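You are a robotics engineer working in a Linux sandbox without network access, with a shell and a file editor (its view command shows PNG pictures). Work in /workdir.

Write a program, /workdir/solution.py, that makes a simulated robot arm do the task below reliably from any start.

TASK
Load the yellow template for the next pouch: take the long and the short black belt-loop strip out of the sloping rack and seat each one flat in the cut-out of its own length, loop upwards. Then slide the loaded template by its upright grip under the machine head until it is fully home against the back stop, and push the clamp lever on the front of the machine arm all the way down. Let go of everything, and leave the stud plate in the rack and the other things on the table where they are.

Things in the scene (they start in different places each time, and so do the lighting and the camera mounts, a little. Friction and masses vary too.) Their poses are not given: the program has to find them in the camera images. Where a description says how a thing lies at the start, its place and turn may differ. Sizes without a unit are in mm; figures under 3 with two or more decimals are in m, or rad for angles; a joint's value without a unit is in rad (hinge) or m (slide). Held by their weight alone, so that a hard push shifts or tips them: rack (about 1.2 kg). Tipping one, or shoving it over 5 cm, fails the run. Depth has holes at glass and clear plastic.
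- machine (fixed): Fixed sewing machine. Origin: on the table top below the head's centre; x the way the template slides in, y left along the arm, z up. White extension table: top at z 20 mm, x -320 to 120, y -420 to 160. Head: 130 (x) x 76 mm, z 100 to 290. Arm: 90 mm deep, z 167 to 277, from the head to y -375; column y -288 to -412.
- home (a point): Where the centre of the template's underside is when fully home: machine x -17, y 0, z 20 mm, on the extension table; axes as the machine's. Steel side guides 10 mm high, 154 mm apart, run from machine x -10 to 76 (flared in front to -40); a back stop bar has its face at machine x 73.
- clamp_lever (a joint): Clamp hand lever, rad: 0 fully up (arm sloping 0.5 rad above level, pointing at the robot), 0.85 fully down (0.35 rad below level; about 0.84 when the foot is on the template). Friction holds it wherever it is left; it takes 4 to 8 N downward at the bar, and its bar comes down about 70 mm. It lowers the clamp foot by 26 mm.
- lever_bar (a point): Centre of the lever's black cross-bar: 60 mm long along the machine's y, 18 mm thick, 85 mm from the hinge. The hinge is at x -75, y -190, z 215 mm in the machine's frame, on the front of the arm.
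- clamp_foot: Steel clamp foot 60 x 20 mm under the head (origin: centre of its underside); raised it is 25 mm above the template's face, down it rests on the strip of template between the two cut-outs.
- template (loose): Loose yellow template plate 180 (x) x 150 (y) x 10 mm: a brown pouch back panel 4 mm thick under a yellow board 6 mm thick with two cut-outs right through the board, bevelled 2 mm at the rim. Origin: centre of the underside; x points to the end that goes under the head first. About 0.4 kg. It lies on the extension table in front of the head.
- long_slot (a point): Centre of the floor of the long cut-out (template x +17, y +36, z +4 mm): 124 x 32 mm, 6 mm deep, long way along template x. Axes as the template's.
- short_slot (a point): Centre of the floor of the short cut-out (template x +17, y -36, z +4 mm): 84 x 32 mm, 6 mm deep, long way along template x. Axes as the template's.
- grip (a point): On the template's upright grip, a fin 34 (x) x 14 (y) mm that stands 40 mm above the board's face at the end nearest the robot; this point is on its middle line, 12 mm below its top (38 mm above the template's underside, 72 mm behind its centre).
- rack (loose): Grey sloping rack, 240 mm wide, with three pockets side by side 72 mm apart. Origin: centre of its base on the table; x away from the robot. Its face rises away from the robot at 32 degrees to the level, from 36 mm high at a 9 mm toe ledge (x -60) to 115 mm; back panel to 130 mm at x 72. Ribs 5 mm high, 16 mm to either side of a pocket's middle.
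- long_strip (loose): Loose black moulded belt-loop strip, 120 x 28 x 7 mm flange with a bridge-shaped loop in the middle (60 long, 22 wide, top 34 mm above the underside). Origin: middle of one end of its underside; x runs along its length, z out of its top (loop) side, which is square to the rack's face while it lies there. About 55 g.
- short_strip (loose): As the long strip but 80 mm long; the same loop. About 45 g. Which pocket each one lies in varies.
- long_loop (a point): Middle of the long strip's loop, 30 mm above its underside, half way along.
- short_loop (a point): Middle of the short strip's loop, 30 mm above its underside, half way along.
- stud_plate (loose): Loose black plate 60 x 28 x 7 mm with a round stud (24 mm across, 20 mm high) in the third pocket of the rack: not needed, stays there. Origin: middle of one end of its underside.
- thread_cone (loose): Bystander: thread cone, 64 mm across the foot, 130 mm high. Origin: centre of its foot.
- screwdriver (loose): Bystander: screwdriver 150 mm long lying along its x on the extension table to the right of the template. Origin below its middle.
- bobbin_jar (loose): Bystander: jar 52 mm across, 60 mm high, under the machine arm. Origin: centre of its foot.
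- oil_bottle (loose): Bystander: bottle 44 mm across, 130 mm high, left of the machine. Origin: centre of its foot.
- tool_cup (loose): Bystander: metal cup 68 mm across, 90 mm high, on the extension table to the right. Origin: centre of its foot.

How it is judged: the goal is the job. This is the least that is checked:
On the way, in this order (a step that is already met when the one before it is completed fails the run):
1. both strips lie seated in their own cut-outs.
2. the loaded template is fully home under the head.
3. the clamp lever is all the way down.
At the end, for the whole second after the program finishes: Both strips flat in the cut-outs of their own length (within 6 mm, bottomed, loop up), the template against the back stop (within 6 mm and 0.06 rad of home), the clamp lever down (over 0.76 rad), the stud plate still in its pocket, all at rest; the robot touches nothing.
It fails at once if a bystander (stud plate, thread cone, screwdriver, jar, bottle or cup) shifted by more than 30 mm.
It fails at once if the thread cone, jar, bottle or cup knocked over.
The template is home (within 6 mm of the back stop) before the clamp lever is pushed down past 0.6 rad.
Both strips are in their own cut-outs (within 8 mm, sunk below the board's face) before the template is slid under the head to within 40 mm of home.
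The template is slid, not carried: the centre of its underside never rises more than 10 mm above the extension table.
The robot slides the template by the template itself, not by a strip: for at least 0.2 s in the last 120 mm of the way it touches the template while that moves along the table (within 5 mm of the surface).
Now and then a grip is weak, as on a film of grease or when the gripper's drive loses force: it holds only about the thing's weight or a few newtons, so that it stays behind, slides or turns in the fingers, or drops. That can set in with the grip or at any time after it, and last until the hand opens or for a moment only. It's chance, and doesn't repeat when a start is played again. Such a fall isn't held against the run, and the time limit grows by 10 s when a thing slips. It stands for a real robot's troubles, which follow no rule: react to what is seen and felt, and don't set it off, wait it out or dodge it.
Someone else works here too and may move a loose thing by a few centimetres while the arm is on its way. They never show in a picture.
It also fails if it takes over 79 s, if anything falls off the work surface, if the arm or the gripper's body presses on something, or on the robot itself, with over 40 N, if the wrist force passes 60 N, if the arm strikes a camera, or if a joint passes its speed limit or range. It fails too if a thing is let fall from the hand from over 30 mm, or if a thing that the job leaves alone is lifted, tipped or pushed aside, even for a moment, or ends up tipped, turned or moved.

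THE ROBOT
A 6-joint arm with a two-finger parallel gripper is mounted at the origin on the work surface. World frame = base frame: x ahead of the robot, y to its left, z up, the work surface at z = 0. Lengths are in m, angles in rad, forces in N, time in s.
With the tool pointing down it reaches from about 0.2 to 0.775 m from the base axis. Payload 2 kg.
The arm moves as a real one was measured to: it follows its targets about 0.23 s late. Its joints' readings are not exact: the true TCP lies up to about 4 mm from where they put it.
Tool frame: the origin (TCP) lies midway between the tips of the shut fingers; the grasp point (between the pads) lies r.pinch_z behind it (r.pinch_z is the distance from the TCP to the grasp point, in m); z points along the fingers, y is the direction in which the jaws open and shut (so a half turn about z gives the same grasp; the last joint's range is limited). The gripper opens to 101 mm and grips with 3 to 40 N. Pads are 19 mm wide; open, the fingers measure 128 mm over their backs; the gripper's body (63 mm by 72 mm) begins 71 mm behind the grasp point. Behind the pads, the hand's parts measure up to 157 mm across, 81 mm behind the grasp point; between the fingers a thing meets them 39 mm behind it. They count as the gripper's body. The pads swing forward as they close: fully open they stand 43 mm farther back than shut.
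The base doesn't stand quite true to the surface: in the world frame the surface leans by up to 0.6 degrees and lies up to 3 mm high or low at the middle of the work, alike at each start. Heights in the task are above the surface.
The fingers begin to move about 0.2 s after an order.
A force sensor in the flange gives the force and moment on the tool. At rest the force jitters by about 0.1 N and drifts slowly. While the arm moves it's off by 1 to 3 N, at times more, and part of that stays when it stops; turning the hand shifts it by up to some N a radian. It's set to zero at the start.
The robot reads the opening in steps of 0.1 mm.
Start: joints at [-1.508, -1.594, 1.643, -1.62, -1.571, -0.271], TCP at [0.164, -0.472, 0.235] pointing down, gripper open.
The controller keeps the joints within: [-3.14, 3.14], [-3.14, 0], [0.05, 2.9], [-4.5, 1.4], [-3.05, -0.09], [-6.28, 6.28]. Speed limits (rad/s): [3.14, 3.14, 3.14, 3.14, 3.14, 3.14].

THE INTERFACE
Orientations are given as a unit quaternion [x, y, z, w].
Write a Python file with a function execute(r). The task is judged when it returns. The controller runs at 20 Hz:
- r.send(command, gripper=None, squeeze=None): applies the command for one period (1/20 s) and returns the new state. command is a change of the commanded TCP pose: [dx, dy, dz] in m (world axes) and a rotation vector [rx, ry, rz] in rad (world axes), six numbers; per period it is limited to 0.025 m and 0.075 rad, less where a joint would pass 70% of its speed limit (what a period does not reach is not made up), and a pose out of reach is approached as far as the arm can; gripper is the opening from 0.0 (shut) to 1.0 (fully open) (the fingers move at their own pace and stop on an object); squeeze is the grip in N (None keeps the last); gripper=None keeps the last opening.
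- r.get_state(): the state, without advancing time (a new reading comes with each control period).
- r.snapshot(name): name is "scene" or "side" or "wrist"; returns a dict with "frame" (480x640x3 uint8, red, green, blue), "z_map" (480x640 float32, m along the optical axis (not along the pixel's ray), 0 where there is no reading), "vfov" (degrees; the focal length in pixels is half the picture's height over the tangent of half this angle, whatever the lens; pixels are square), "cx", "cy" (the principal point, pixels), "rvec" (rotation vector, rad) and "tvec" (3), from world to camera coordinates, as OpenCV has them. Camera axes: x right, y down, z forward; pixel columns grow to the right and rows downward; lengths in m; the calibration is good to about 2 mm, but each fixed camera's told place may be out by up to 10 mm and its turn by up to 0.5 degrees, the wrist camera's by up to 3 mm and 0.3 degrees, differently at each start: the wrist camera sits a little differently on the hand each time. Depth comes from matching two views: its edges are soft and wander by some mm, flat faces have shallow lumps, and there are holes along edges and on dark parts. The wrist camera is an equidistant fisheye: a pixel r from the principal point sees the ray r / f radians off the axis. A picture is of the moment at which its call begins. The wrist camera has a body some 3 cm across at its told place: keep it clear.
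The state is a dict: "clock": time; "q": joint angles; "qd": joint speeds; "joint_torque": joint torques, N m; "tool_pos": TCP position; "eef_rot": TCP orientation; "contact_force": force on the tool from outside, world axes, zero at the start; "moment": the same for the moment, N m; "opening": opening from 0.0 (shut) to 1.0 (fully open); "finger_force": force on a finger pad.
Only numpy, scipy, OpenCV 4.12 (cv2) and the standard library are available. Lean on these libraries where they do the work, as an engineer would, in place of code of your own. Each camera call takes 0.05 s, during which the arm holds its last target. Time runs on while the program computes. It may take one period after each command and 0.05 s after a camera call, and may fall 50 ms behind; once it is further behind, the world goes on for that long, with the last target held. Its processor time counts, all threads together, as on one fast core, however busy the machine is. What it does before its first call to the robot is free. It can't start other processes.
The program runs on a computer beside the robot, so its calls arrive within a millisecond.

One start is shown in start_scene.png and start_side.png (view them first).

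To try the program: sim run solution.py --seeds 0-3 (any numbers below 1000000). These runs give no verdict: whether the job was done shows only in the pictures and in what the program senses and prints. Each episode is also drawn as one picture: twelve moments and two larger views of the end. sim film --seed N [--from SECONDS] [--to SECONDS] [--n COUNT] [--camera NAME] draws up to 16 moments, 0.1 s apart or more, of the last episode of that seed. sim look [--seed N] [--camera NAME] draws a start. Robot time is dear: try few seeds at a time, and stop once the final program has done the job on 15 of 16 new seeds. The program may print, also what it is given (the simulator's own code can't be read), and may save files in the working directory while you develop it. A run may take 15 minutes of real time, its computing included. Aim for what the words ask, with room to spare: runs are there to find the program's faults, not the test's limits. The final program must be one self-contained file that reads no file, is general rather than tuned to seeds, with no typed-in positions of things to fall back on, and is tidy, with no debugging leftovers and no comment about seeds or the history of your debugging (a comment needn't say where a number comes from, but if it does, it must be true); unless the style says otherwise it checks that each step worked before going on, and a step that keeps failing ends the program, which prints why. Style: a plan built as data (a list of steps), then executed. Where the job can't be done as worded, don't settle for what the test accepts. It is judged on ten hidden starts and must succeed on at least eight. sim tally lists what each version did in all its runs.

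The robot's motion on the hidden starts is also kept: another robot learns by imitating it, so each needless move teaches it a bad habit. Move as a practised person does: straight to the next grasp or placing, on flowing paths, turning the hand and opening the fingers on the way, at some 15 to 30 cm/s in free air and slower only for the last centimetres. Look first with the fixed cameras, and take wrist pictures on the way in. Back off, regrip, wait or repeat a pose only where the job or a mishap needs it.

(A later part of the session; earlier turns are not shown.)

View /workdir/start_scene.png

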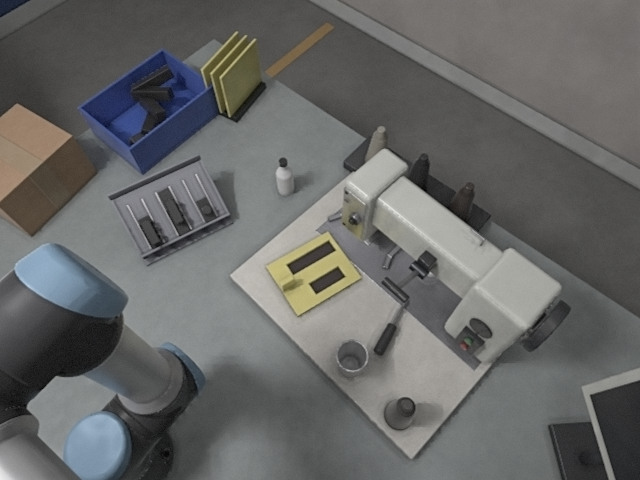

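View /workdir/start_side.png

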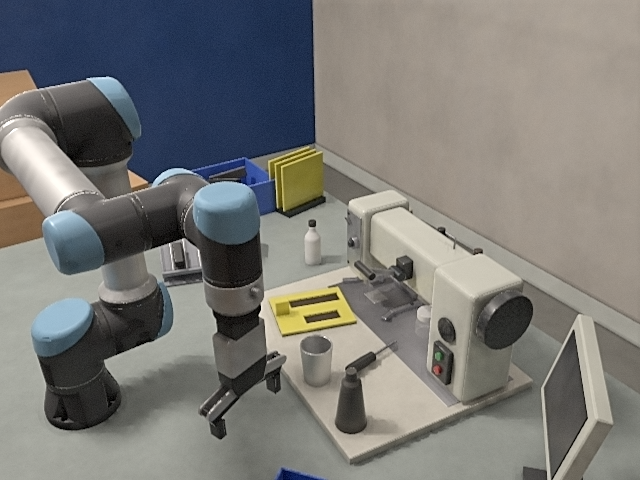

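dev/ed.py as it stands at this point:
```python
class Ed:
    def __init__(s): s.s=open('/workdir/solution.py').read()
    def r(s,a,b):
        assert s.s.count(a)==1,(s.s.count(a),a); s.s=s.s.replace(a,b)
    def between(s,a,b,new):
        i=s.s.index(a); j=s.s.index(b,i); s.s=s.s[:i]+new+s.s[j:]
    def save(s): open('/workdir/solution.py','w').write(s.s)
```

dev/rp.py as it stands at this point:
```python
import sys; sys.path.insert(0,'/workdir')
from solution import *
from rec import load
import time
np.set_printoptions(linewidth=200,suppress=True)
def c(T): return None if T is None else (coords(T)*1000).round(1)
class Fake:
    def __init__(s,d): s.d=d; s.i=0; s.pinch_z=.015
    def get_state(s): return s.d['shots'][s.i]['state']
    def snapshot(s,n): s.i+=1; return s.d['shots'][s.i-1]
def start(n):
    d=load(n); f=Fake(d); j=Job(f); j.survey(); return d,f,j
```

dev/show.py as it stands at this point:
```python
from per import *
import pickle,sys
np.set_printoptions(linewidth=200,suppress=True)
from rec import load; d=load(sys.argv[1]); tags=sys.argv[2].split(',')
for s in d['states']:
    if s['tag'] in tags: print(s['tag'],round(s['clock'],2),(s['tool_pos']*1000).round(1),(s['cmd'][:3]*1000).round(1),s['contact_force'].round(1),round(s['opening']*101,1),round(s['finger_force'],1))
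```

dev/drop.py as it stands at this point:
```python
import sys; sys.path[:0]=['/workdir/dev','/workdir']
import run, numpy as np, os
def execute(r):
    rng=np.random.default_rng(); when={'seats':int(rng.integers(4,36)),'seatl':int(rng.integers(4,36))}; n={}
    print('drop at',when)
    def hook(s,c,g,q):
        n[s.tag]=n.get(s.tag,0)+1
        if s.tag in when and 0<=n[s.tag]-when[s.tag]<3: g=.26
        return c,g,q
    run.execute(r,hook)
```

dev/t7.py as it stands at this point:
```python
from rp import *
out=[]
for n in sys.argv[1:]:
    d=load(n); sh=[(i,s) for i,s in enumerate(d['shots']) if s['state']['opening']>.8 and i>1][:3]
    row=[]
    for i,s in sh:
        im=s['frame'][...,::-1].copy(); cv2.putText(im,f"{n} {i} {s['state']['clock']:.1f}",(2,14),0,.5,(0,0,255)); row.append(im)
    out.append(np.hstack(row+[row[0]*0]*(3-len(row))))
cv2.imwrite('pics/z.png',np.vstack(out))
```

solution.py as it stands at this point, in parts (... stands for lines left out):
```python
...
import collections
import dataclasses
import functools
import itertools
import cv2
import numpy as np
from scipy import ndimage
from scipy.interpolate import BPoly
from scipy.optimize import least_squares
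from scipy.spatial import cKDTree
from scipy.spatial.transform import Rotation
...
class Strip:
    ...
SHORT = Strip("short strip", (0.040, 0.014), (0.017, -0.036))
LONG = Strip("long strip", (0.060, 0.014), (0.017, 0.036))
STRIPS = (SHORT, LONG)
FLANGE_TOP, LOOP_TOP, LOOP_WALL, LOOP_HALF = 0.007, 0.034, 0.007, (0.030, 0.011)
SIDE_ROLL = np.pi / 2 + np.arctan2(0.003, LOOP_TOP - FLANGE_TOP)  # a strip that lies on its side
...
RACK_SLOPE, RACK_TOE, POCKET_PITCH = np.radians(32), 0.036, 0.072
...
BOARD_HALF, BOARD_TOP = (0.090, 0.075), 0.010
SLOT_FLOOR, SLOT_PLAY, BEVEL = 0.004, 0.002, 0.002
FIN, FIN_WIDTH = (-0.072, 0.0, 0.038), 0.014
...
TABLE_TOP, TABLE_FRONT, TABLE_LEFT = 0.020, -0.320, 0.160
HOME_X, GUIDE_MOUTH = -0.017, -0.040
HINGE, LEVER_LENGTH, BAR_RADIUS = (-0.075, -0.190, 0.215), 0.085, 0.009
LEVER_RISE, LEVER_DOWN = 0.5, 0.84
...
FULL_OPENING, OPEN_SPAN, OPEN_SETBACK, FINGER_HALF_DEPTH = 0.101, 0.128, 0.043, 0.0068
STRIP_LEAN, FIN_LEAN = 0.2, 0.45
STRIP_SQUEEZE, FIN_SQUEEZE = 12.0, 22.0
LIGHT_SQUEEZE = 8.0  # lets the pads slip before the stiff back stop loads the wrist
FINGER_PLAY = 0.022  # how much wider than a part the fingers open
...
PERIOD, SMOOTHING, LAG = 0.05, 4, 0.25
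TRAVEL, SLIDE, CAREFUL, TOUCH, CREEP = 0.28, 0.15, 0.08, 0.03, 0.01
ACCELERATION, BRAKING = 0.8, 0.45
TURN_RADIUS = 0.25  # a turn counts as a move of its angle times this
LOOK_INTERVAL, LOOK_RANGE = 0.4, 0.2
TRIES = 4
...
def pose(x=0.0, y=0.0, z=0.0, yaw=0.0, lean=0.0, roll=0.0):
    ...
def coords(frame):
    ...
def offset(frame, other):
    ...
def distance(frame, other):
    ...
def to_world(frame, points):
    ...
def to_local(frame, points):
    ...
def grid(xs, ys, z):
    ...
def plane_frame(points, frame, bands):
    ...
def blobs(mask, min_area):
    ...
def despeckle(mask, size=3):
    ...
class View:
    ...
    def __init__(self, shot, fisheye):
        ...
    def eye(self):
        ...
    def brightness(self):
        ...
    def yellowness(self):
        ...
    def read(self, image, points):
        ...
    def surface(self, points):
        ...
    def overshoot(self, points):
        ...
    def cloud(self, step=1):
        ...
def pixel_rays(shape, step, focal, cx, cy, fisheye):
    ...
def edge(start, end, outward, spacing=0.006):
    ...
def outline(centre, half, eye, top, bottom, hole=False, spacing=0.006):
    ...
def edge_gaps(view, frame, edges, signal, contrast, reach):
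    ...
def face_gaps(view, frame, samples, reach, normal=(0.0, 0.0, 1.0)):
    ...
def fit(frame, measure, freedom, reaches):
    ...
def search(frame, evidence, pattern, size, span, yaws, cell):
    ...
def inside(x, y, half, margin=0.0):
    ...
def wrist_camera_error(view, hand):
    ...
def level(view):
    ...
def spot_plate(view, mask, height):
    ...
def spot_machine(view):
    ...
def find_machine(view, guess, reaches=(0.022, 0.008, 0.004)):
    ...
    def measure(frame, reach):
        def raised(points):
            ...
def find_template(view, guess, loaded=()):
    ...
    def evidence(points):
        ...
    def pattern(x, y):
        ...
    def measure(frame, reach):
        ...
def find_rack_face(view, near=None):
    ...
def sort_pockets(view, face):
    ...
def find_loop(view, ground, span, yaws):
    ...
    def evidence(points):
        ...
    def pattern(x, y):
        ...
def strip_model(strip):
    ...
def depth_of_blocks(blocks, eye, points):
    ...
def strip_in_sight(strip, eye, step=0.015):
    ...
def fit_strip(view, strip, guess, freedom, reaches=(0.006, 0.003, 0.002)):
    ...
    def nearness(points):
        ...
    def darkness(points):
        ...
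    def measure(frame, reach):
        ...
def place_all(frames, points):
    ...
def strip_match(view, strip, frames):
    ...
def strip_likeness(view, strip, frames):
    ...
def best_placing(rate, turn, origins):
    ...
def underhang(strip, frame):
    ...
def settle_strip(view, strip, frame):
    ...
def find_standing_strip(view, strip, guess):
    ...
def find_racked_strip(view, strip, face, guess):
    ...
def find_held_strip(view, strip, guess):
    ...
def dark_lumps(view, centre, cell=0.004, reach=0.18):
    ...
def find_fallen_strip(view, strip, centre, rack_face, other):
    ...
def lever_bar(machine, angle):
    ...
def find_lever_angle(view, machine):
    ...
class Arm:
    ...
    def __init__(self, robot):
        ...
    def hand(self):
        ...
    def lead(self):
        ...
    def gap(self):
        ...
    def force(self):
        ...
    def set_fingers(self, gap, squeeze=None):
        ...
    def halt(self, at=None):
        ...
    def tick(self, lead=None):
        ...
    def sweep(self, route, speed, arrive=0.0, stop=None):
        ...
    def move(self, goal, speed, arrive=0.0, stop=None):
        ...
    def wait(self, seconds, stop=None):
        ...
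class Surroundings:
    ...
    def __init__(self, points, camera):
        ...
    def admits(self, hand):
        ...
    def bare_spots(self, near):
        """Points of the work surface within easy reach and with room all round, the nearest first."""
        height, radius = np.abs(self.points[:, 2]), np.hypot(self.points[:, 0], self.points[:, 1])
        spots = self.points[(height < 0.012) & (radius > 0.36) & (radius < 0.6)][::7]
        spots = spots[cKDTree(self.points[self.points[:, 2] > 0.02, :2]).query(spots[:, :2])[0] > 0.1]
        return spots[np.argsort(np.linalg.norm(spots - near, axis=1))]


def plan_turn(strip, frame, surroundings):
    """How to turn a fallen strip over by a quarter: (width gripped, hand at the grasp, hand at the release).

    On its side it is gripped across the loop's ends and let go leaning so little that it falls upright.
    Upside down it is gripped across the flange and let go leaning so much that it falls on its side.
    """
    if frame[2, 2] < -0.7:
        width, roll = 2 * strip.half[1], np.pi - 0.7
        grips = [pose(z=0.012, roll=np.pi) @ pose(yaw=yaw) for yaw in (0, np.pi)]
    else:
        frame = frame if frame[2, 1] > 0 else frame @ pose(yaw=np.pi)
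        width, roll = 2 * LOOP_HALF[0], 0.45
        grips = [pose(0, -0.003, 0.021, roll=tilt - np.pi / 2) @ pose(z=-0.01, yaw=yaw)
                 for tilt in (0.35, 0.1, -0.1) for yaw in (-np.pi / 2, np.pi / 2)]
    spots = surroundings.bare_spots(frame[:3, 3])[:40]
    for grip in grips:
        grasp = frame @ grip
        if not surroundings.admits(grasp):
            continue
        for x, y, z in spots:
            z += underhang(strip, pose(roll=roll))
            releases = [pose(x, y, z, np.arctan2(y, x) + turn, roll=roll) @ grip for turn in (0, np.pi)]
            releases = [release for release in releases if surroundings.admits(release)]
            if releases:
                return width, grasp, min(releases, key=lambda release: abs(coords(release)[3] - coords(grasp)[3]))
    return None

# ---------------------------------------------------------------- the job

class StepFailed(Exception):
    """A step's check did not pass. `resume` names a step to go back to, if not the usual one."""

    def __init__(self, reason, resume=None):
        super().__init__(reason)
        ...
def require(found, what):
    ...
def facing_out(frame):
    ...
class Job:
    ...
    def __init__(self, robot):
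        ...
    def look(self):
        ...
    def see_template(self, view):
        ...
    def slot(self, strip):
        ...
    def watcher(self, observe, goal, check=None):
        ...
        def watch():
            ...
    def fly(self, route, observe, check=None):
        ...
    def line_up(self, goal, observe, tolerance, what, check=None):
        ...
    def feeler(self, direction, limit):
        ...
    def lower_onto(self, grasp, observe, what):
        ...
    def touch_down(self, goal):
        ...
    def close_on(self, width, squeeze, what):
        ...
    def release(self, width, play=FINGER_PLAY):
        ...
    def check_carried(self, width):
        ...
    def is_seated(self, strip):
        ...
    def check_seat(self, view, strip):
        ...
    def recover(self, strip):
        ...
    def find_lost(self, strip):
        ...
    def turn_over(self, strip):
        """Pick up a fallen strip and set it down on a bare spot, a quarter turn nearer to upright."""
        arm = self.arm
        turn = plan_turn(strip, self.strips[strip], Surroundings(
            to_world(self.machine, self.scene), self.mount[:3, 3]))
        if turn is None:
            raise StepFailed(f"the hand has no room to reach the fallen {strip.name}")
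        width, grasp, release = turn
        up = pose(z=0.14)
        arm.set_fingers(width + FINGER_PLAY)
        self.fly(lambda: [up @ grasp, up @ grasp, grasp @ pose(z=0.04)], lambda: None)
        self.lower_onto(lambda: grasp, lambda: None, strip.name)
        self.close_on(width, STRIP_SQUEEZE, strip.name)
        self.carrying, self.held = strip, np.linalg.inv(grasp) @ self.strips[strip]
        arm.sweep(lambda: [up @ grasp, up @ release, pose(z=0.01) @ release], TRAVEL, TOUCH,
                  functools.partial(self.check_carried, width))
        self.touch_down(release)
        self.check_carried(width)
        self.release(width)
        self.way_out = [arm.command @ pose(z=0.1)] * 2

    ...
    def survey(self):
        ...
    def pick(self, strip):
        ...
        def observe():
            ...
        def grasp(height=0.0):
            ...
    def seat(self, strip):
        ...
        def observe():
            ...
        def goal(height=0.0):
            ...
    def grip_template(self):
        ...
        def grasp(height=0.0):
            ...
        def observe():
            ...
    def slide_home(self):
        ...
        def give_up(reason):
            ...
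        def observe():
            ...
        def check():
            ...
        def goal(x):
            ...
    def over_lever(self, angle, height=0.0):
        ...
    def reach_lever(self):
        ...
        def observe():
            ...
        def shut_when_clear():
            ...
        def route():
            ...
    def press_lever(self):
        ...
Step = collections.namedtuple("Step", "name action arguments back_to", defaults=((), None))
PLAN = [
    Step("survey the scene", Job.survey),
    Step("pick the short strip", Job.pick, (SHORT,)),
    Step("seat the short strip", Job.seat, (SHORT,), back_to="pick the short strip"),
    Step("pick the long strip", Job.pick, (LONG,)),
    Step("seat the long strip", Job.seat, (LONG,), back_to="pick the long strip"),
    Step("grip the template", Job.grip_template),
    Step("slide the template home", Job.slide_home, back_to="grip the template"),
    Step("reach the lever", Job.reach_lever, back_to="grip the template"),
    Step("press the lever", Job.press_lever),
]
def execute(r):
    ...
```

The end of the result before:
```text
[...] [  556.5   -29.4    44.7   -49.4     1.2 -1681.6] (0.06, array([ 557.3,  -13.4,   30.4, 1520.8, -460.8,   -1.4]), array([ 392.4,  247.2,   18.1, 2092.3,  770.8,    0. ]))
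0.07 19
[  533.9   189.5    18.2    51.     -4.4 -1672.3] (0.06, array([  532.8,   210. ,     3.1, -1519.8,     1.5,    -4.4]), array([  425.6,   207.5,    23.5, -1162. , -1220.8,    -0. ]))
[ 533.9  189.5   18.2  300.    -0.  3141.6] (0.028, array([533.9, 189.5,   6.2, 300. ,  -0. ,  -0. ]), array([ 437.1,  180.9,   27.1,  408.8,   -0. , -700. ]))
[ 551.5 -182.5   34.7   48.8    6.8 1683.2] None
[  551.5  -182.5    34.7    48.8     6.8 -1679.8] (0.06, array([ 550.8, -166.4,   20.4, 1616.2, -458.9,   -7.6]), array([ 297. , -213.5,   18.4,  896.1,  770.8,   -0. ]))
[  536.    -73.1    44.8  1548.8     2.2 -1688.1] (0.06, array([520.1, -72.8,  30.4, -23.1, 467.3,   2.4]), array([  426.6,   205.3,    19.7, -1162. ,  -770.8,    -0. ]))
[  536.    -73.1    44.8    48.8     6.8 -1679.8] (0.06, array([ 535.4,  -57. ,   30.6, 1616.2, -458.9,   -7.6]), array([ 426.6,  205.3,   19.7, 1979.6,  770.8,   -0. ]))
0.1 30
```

```bash
cd /workdir/dev; python3 - <<'E'
from ed import Ed
e=Ed()
e.between('def plan_turn','# ---------------------------------------------------------------- the job','''def plan_turn(strip, frame, hand, surroundings, spots):
    """The shortest way to turn a fallen strip towards upright: (width gripped, grasp, release), or None.

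    On its side it is gripped across the loop's ends and let go leaning so little that it falls upright;
    if there is no room to tilt the hand for that, it is first just moved into the open. Upside down it
    is gripped across the flange and let go leaning so much that it falls on its side.
    """
    if frame[2, 2] < -0.7:
        width = 2 * strip.half[1]
        ways = [(pose(z=0.012, roll=np.pi), np.pi - 0.7)]
    else:
        frame = frame if frame[2, 1] > 0 else frame @ pose(yaw=np.pi)
        width = 2 * LOOP_HALF[0]
        ways = [(pose(0, -0.003, 0.021, roll=tilt - np.pi / 2) @ pose(z=-0.01, yaw=np.pi / 2), roll)
                for tilt, roll in ((0.35, 0.45), (-0.1, SIDE_ROLL))]

    def effort(turn):
        stops = np.array([coords(stop) for stop in (hand, *turn[1:])])
        return np.linalg.norm(np.diff(stops[:, :4] * [1, 1, 1, TURN_RADIUS], axis=0), axis=1).sum()

    for grip, roll in ways:
        lift = underhang(strip, pose(roll=roll))
        grips = [grip for grip in (grip, grip @ pose(yaw=np.pi)) if surroundings.admits(frame @ grip)]
        turns = [(width, frame @ grip, pose(x, y, z + lift, np.arctan2(y, x) + flip, roll=roll) @ grip)
                 for grip, (x, y, z), flip in itertools.product(grips, spots, (0, np.pi))]
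        for turn in sorted(turns, key=effort):
            if surroundings.admits(turn[2]):
                return turn
    return None

''')
e.r('(radius < 0.6)][::7]','(radius < 0.6)][::3]')
e.r('[0] > 0.1]\n        return spots[np.argsort(np.linalg.norm(spots - near, axis=1))]','[0] > 0.085]\n        return spots[np.argsort(np.linalg.norm(spots - near, axis=1))[:100:3]]')
e.r('with room all round, the nearest first."""','with room all round, close to `near`."""')
e.r('''        turn = plan_turn(strip, self.strips[strip], Surroundings(
            to_world(self.machine, self.scene), self.mount[:3, 3]))
''','''        surroundings = Surroundings(to_world(self.machine, self.scene), self.mount[:3, 3])
        spots = surroundings.bare_spots((self.rack_face[:3, 3] + self.template[:3, 3]) / 2)
        turn = plan_turn(strip, self.strips[strip], arm.command, surroundings, spots)
''')
e.save()
E
cd ..; sed -i "s/when={'seats':int(rng.integers(4,36)),'seatl':int(rng.integers(4,36))}/when={str(rng.choice(['seats','seatl'])):int(rng.integers(2,36))}/" dev/drop.py; sim run dev/drop.py --seeds 6-9
```

```text
seed 6: ran (30.87 s, 0.07 s of it while the program computed)
  peaks (forces smoothed over 0.04 s; joint_speed as a share of its limit): {'wrist_N': 17.3, 'joint_speed': 0.36}
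  printed:
    drop at {'seats': 4}
    survey t=0.2 dF=0 
    picks t=5.0 dF=7 
    seats t=5.6 dF=7 [-252.4  416.9   71.5 1561.3  560.1  -19.5]
    Could not seat the short strip: the short strip slipped out of the fingers.
    found [ 0.372  0.344  0.06   1.464  0.548 -0.033]
    picks t=8.3 dF=5 
    seats t=12.2 dF=8 [ -0.4  -0.1   0.   -3.7 -11.3  -0.2]
    pickl t=15.9 dF=6 
    seatl t=19.6 dF=7 [ -0.5  -0.4  -0.1  -2.   -3.1 -10.7]
    grip t=22.1 dF=4 
    slide t=24.4 dF=15 
    home [array([-1.3,  1.2,  5.6]), array([-0.2,  1. ,  7.7]), array([-0.3,  1.1,  4.3]), array([0.5, 1.4, 6. ])]
    reach t=26.4 dF=3 
    lever 0.8403571774117036
    press t=29.6 dF=18 
    Done: both strips seated, template home, lever down.
    saved /workdir/data/r1840
seed 7: ran (37.41 s, 6.81 s of it while the program computed)
  peaks (forces smoothed over 0.04 s; joint_speed as a share of its limit): {'wrist_N': 37.75, 'joint_speed': 0.47}
  printed:
    drop at {'seatl': 34}
    survey t=0.2 dF=0 
    picks t=5.1 dF=8 
    seats t=8.6 dF=8 [ -0.5  -0.7   0.   -4.1   1.2 -28.4]
    pickl t=11.9 dF=4 
    seatl t=14.1 dF=22 [ 0.   0.7 12.9  1.   0.3  1.2]
    Could not seat the long strip: the long strip slipped out of the fingers.
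    pickl t=20.1 dF=35 
    Could not pick the long strip: cannot see the lost long strip.
    pickl t=25.3 dF=2 
    Could not pick the long strip: cannot see the lost long strip.
    pickl t=30.8 dF=3 
    Could not pick the long strip: cannot see the lost long strip.
    pickl t=36.1 dF=3 
    Could not pick the long strip: cannot see the lost long strip.
    Stopping: that step failed 4 times.
    saved /workdir/data/r3398
seed 8: ran (42.93 s, 5.53 s of it while the program computed)
  peaks (forces smoothed over 0.04 s; joint_speed as a share of its limit): {'wrist_N': 24.16, 'joint_speed': 0.46}
  printed:
    drop at {'seats': 10}
    survey t=0.2 dF=0 
    picks t=5.0 dF=5 
    seats t=5.9 dF=7 [-65.6 342.8 106.8 931.3 494.   -7.6]
    Could not seat the short strip: the short strip slipped out of the fingers.
    found [ 0.474  0.192  0.018  0.717 -0.003 -1.669]
    found [ 0.425  0.198  0.018  0.442 -0.    -1.676]
    picks t=26.9 dF=28 
    Could not pick the short strip: cannot see the lost short strip.
    picks t=31.6 dF=2 
    Could not pick the short strip: cannot see the lost short strip.
    picks t=36.6 dF=2 
    Could not pick the short strip: cannot see the lost short strip.
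    picks t=41.6 dF=3 
    Could not pick the short strip: cannot see the lost short strip.
    Stopping: that step failed 4 times.
    saved /workdir/data/r9074
seed 9: ran (45.19 s, 8.84 s of it while the program computed)
  peaks (forces smoothed over 0.04 s; joint_speed as a share of its limit): {'wrist_N': 10.39, 'joint_speed': 0.5}
  printed:
    drop at {'seatl': 22}
    survey t=0.2 dF=0 
    picks t=4.8 dF=5 
    seats t=8.1 dF=6 [ -0.8  -1.    0.2  -7.   -2.6 -30.2]
    pickl t=11.5 dF=4 
    seatl t=13.0 dF=7 [  5.7  79.8 103.9 141.  156.2  -7.3]
    Could not seat the long strip: the long strip slipped out of the fingers.
    found [ 0.558  0.042  0.04   0.479 -0.003  1.352]
    pickl t=25.9 dF=10 
    Could not pick the long strip: cannot see the lost long strip.
    pickl t=32.1 dF=2 
    Could not pick the long strip: cannot see the lost long strip.
    pickl t=38.4 dF=2 
    Could not pick the long strip: cannot see the lost long strip.
    pickl t=43.8 dF=2 
    Could not pick the long strip: cannot see the lost long strip.
    Stopping: that step failed 4 times.
    saved /workdir/data/r4227
seed 6 drawn, picture: /workdir/pics/film_26_6.png
seed 7 drawn, picture: /workdir/pics/film_26_7.png
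seed 8 drawn, picture: /workdir/pics/film_26_8.png
seed 9 drawn, picture: /workdir/pics/film_26_9.png
4 run
```

```bash
cd /workdir; cat > dev/t7.py <<'E'
from rp import *
out=[]
for a in sys.argv[1:]:
    n,t0=a.split(':'); d=load(n); sh=[(i,s) for i,s in enumerate(d['shots']) if s['state']['clock']>float(t0)][:4]
    row=[]
    for i,s in sh:
        im=cv2.resize(s['frame'][...,::-1],None,fx=.75,fy=.75); cv2.putText(im,f"{n} {i} {s['state']['clock']:.1f}",(2,14),0,.5,(0,0,255)); row.append(im)
    out.append(np.hstack(row+[row[0]*0]*(4-len(row))))
cv2.imwrite('pics/z.png',np.vstack(out))
E
python3 dev/t7.py r3398:13.3 r9074:6 r4227:13.1; python3 dev/show.py r3398 seatl,pickl | awk '$2>13.5&&$2<14.9'; echo;  python3 dev/show.py r9074 picks | awk '$2>14&&$2<24&&NR%3==0'
```

View /workdir/pics/z.png

```text
seatl 13.52 [563.8  51.7 115.4] [ 0.1 -1.8 -7. ] [-2.  -3.4 -0.7] 21.6 12.3
seatl 13.57 [563.8  46.1 108.6] [ 0.1 -1.  -5.4] [-1.1 -3.6 -0.7] 21.6 12.3
seatl 13.67 [563.7  38.1  95.2] [ 0.1 -0.4 -4.5] [-1.5 -4.2 -2.1] 21.6 12.3
seatl 13.72 [563.7  35.6  89.9] [ 0.1 -0.2 -3.8] [-1.9 -3.3 -2.1] 21.6 12.3
seatl 13.77 [563.7  33.7  85.3] [ 0.1 -0.1 -3.4] [-0.8 -3.6 -0.4] 21.6 12.3
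seatl 13.82 [563.7  32.4  81. ] [ 0.1 -0.1 -4. ] [-1.  -3.1  0.3] 21.6 12.3
seatl 13.87 [563.8  31.5  76.9] [ 0.1 -0.1 -3.9] [-1.6 -2.7 -1.4] 21.6 12.3
seatl 13.92 [563.9  30.9  73. ] [ 0.1 -0.1 -3.1] [-0.9 -3.  -0.4] 25.8 0.0
seatl 14.02 [564.   30.1  65.6] [ 0.  -0.1 -1.2] [-1.4 -3.  -0.7] 26.2 0.0
seatl 14.07 [564.   29.8  62.7] [ 0.  -0.1  0.5] [-1.7 -2.9 -0.2] 21.1 0.0
seatl 14.12 [564.3  29.4  60.9] [-0.  -0.   1.5] [-8.8 -3.9 24.1] 16.3 12.0
pickl 14.17 [565.3  29.2  60.7] [0. 0. 0.] [-10.1  -2.6  32. ] 16.3 15.8
pickl 14.22 [565.8  29.1  60.6] [0. 0. 0.] [-11.9  -1.6  35.2] 16.3 17.4
pickl 14.27 [566.   29.1  60.6] [0. 0. 0.] [-12.2  -1.2  36.3] 16.3 18.3
pickl 14.32 [566.1  29.   60.5] [0. 0. 0.] [-12.6  -1.1  37.5] 16.3 18.8
pickl 14.37 [566.1  28.9  60.2] [0. 0. 0.] [ 0.7 -7.3 13.5] 21.1 6.5
pickl 14.42 [565.8  29.   59.4] [0. 0. 0.] [ 1.5 -2.2 10. ] 27.9 5.0
pickl 14.47 [565.1  29.1  58.6] [0. 0. 0.] [-0.7 -2.7  3.1] 34.2 1.6
pickl 14.52 [564.4  29.2  57.8] [0. 0. 0.] [-2.  -2.6 -0.3] 40.5 0.0
pickl 14.57 [564.2  29.2  57.4] [0. 0. 0.] [-1.3 -2.7 -0. ] 43.9 0.0
pickl 14.62 [564.2  29.2  57.3] [0. 0. 0.] [-1.2 -2.7  0.1] 43.9 0.0
pickl 14.67 [564.2  29.2  57.3] [0. 0. 0.] [-1.5 -2.6 -0. ] 43.9 0.0

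picks 14.15 [429.7 209.2 151. ] [ 0.3 -0.7  2.7] [-3.   2.4 -1.4] 43.9 0.0
picks 14.3 [430.7 207.2 159.4] [ 0.3 -0.6  2.3] [-1.   4.5 -0.4] 43.9 0.0
picks 14.45 [431.6 205.3 167.2] [ 0.2 -0.4  1.6] [-1.   4.7 -0.2] 43.9 0.0
picks 14.6 [432.3 203.7 173.5] [ 0.1 -0.2  0.6] [-1.3  5.3 -0.4] 43.9 0.0
picks 14.75 [432.7 202.7 177.6] [0. 0. 0.] [-1.3  5.3 -1.5] 43.9 0.0
picks 14.9 [432.9 202.3 179.3] [0. 0. 0.] [-1.7  5.3 -1.3] 43.9 0.0
picks 15.05 [433.  202.1 179.8] [0. 0. 0.] [-1.5  5.5 -0.8] 43.9 0.0
picks 15.67 [433.  202.1 180. ] [-0.1  0.1 -0.3] [-1.2  5.2 -0.7] 43.9 0.0
picks 15.82 [432.9 202.2 179.6] [-0.4  0.2 -0.8] [-1.3  4.9 -0.2] 55.3 0.0
picks 15.97 [432.4 202.5 178.1] [-0.5  0.4 -1.3] [-1.3  4.4 -1.5] 74.4 0.0
picks 16.12 [431.2 203.3 175.3] [-0.5  0.4 -1.3] [-1.7  5.9 -0.9] 82.0 0.0
picks 16.27 [429.6 204.3 171.6] [-0.5  0.4 -1.4] [-0.2  6.8  0. ] 82.0 0.0
picks 16.42 [428.  205.4 167.5] [-0.6  0.4 -1.5] [-0.7  6.9 -1.6] 82.0 0.0
picks 16.57 [426.2 206.5 163.2] [-0.6  0.4 -1.7] [-0.3  5.1 -0.7] 82.0 0.0
picks 16.72 [424.5 207.7 158.5] [-0.6  0.5 -2.1] [ 1.   8.  -0.3] 82.0 0.0
picks 16.87 [422.7 209.1 153.1] [-0.7  0.6 -3. ] [ 1.9  7.  -1.6] 82.0 0.0
picks 17.02 [420.9 210.7 146. ] [-0.9  1.1 -6.2] [2.7 6.8 1.4] 82.0 0.0
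picks 17.17 [418.9 213.4 133.5] [ -1.1   1.9 -11.9] [3.6 8.8 1.7] 82.0 0.0
picks 17.32 [416.6 217.8 109.6] [-0.7  1.5 -9.6] [ 3.9  7.3 -0.7] 82.0 0.0
picks 17.47 [414.1 222.6  80.3] [-0.4  0.8 -5.2] [ 4.5  6.1 -1.7] 82.0 0.0
picks 17.62 [412.  226.   56.4] [ 0.5 -1.2 -2.9] [ 3.4  8.1 -1.3] 82.0 0.0
picks 17.77 [411.7 226.   40.9] [ 0.8 -1.6 -3.6] [ 4.3  9.  -1.2] 82.0 0.0
picks 17.92 [413.  223.1  28.9] [ 0.8 -1.6 -3.6] [ 3.4  6.9 -1.5] 82.0 0.0
picks 18.07 [415.  218.9  17.9] [ 0.4 -0.8 -1.8] [ 4.6  8.1 -0.7] 82.0 0.0
picks 18.22 [416.6 215.2   9.3] [0. 0. 0.] [ 4.3  6.6 -1.2] 82.0 0.0
picks 18.37 [417.3 213.4   5.3] [0. 0. 0.] [ 4.   7.4 -0.6] 82.0 0.0
picks 18.52 [417.6 212.9   4. ] [0. 0. 0.] [ 3.9  7.1 -1. ] 77.0 0.0
picks 18.67 [417.8 212.7   3.8] [0. 0. 0.] [4.  7.9 2.3] 59.7 12.5
picks 18.82 [417.9 212.7   3.8] [-0.   0.   0.5] [3.1 7.7 2.9] 59.7 12.6
picks 18.97 [417.7 212.7   4.3] [-0.  0.  5.] [ 4.2  7.5 -1.8] 59.7 13.1
picks 19.12 [417.5 212.6  11.1] [-0.1  0.  11. ] [ 3.4  7.1 -2.2] 59.7 13.1
picks 19.27 [417.7 212.9  30.9] [-0.2  0.1 11.6] [ 4.1  8.  -2.9] 59.7 13.1
picks 19.42 [417.8 213.   60. ] [-0.2  0.1  6. ] [3.8 8.7 0.2] 59.7 13.1
picks 19.57 [416.8 212.5  85. ] [-0.2  0.1  2.8] [ 4.4  7.5 -2.2] 59.7 13.1
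picks 19.72 [415.2 212.4 100.8] [-0.2  0.1  0.4] [3.7 8.5 2. ] 59.7 13.1
picks 19.87 [413.7 212.8 108.3] [-0.2  0.1 -2. ] [4.3 7.1 0.6] 59.7 13.1
picks 20.02 [412.6 213.5 108.3] [-0.2  0.1 -5.5] [5.6 6.8 0.7] 59.7 13.1
picks 20.17 [412.1 214.1  99.8] [-0.1  0.1 -9.7] [4.  6.2 0.9] 59.7 13.1
picks 20.32 [412.6 214.4  80.9] [-0.   0.  -8.1] [4.7 4.2 2.4] 59.7 13.1
picks 20.47 [413.5 214.4  57.7] [-0.   0.  -4.2] [ 3.3  6.6 -0.9] 59.7 13.1
picks 20.62 [413.6 214.5  39. ] [-0.   0.  -1.5] [5.6 5.1 0.7] 59.7 13.1
picks 20.77 [413.6 214.7  28.1] [ 0.   0.  -1.5] [4.4 5.5 0.8] 59.7 13.1
picks 20.92 [413.6 214.7  21.6] [ 0.   0.  -0.6] [5.  5.7 1. ] 59.7 13.1
picks 21.07 [413.6 214.9  17.8] [0. 0. 0.] [ 2.2  2.4 18.9] 59.7 14.3
picks 21.22 [414.  215.2  17.6] [0. 0. 0.] [ 2.9  3.3 19.6] 59.7 14.3
picks 21.37 [413.6 214.8  17.4] [0. 0. 0.] [4.3 5.2 1.7] 71.1 0.0
picks 21.52 [413.7 214.7  17.9] [ 0.9 -1.9  2.2] [4.3 5.2 1.1] 82.0 0.0
picks 21.67 [414.7 212.2  20.8] [ 2.6 -5.6  6.5] [4.2 6.7 0.6] 70.7 0.0
picks 21.82 [419.3 202.7  31.8] [ 3.2 -6.9 10.1] [ 4.5  6.  -0.2] 59.3 17.4
picks 21.97 [427.5 186.3  52.7] [ 0.9 -1.9  6.5] [ 4.4  4.  -1.2] 59.3 17.4
picks 22.12 [433.6 173.1  75.4] [-0.1  0.2  4.1] [ 3.6  4.2 -0.9] 59.3 17.4
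picks 22.27 [435.4 168.   92.8] [-0.4  0.8  3.4] [ 4.   6.5 -0. ] 59.3 17.4
picks 22.42 [435.2 167.7 105.8] [-0.5  1.1  3.1] [3.2 7.3 0.1] 59.3 17.4
picks 22.57 [434.1 169.7 116.5] [-0.6  1.2  2.9] [3.9 7.5 0.3] 59.9 6.7
picks 22.72 [432.7 172.8 126. ] [-0.6  1.3  2.9] [ 2.8  7.  -0.1] 58.9 16.9
picks 22.87 [431.3 176.4 135.1] [-0.6  1.3  2.8] [ 2.5  6.8 -1.7] 58.9 16.9
picks 23.02 [429.7 180.3 143.8] [-0.6  1.4  2.8] [ 1.1  8.3 -2.1] 58.9 16.9
picks 23.17 [428.  184.4 152.5] [-0.6  1.4  2.7] [-0.7  6.1 -0.2] 58.9 16.9
picks 23.32 [426.2 188.5 160.9] [-0.5  1.1  2.2] [-0.7  4.8 -1.3] 58.9 16.9
picks 23.47 [424.4 192.2 168.5] [-0.4  0.8  1.5] [-0.7  5.7 -0.7] 58.9 16.9
picks 23.62 [422.9 195.2 174.5] [-0.1  0.2  0.4] [-1.5  6.  -0.8] 58.9 16.9
picks 23.77 [422.  196.9 178.1] [0. 0. 0.] [-0.8  4.9 -1. ] 58.9 16.9
picks 23.92 [421.7 197.6 179.5] [0. 0. 0.] [-1.5  4.8 -1.1] 58.9 16.9
```

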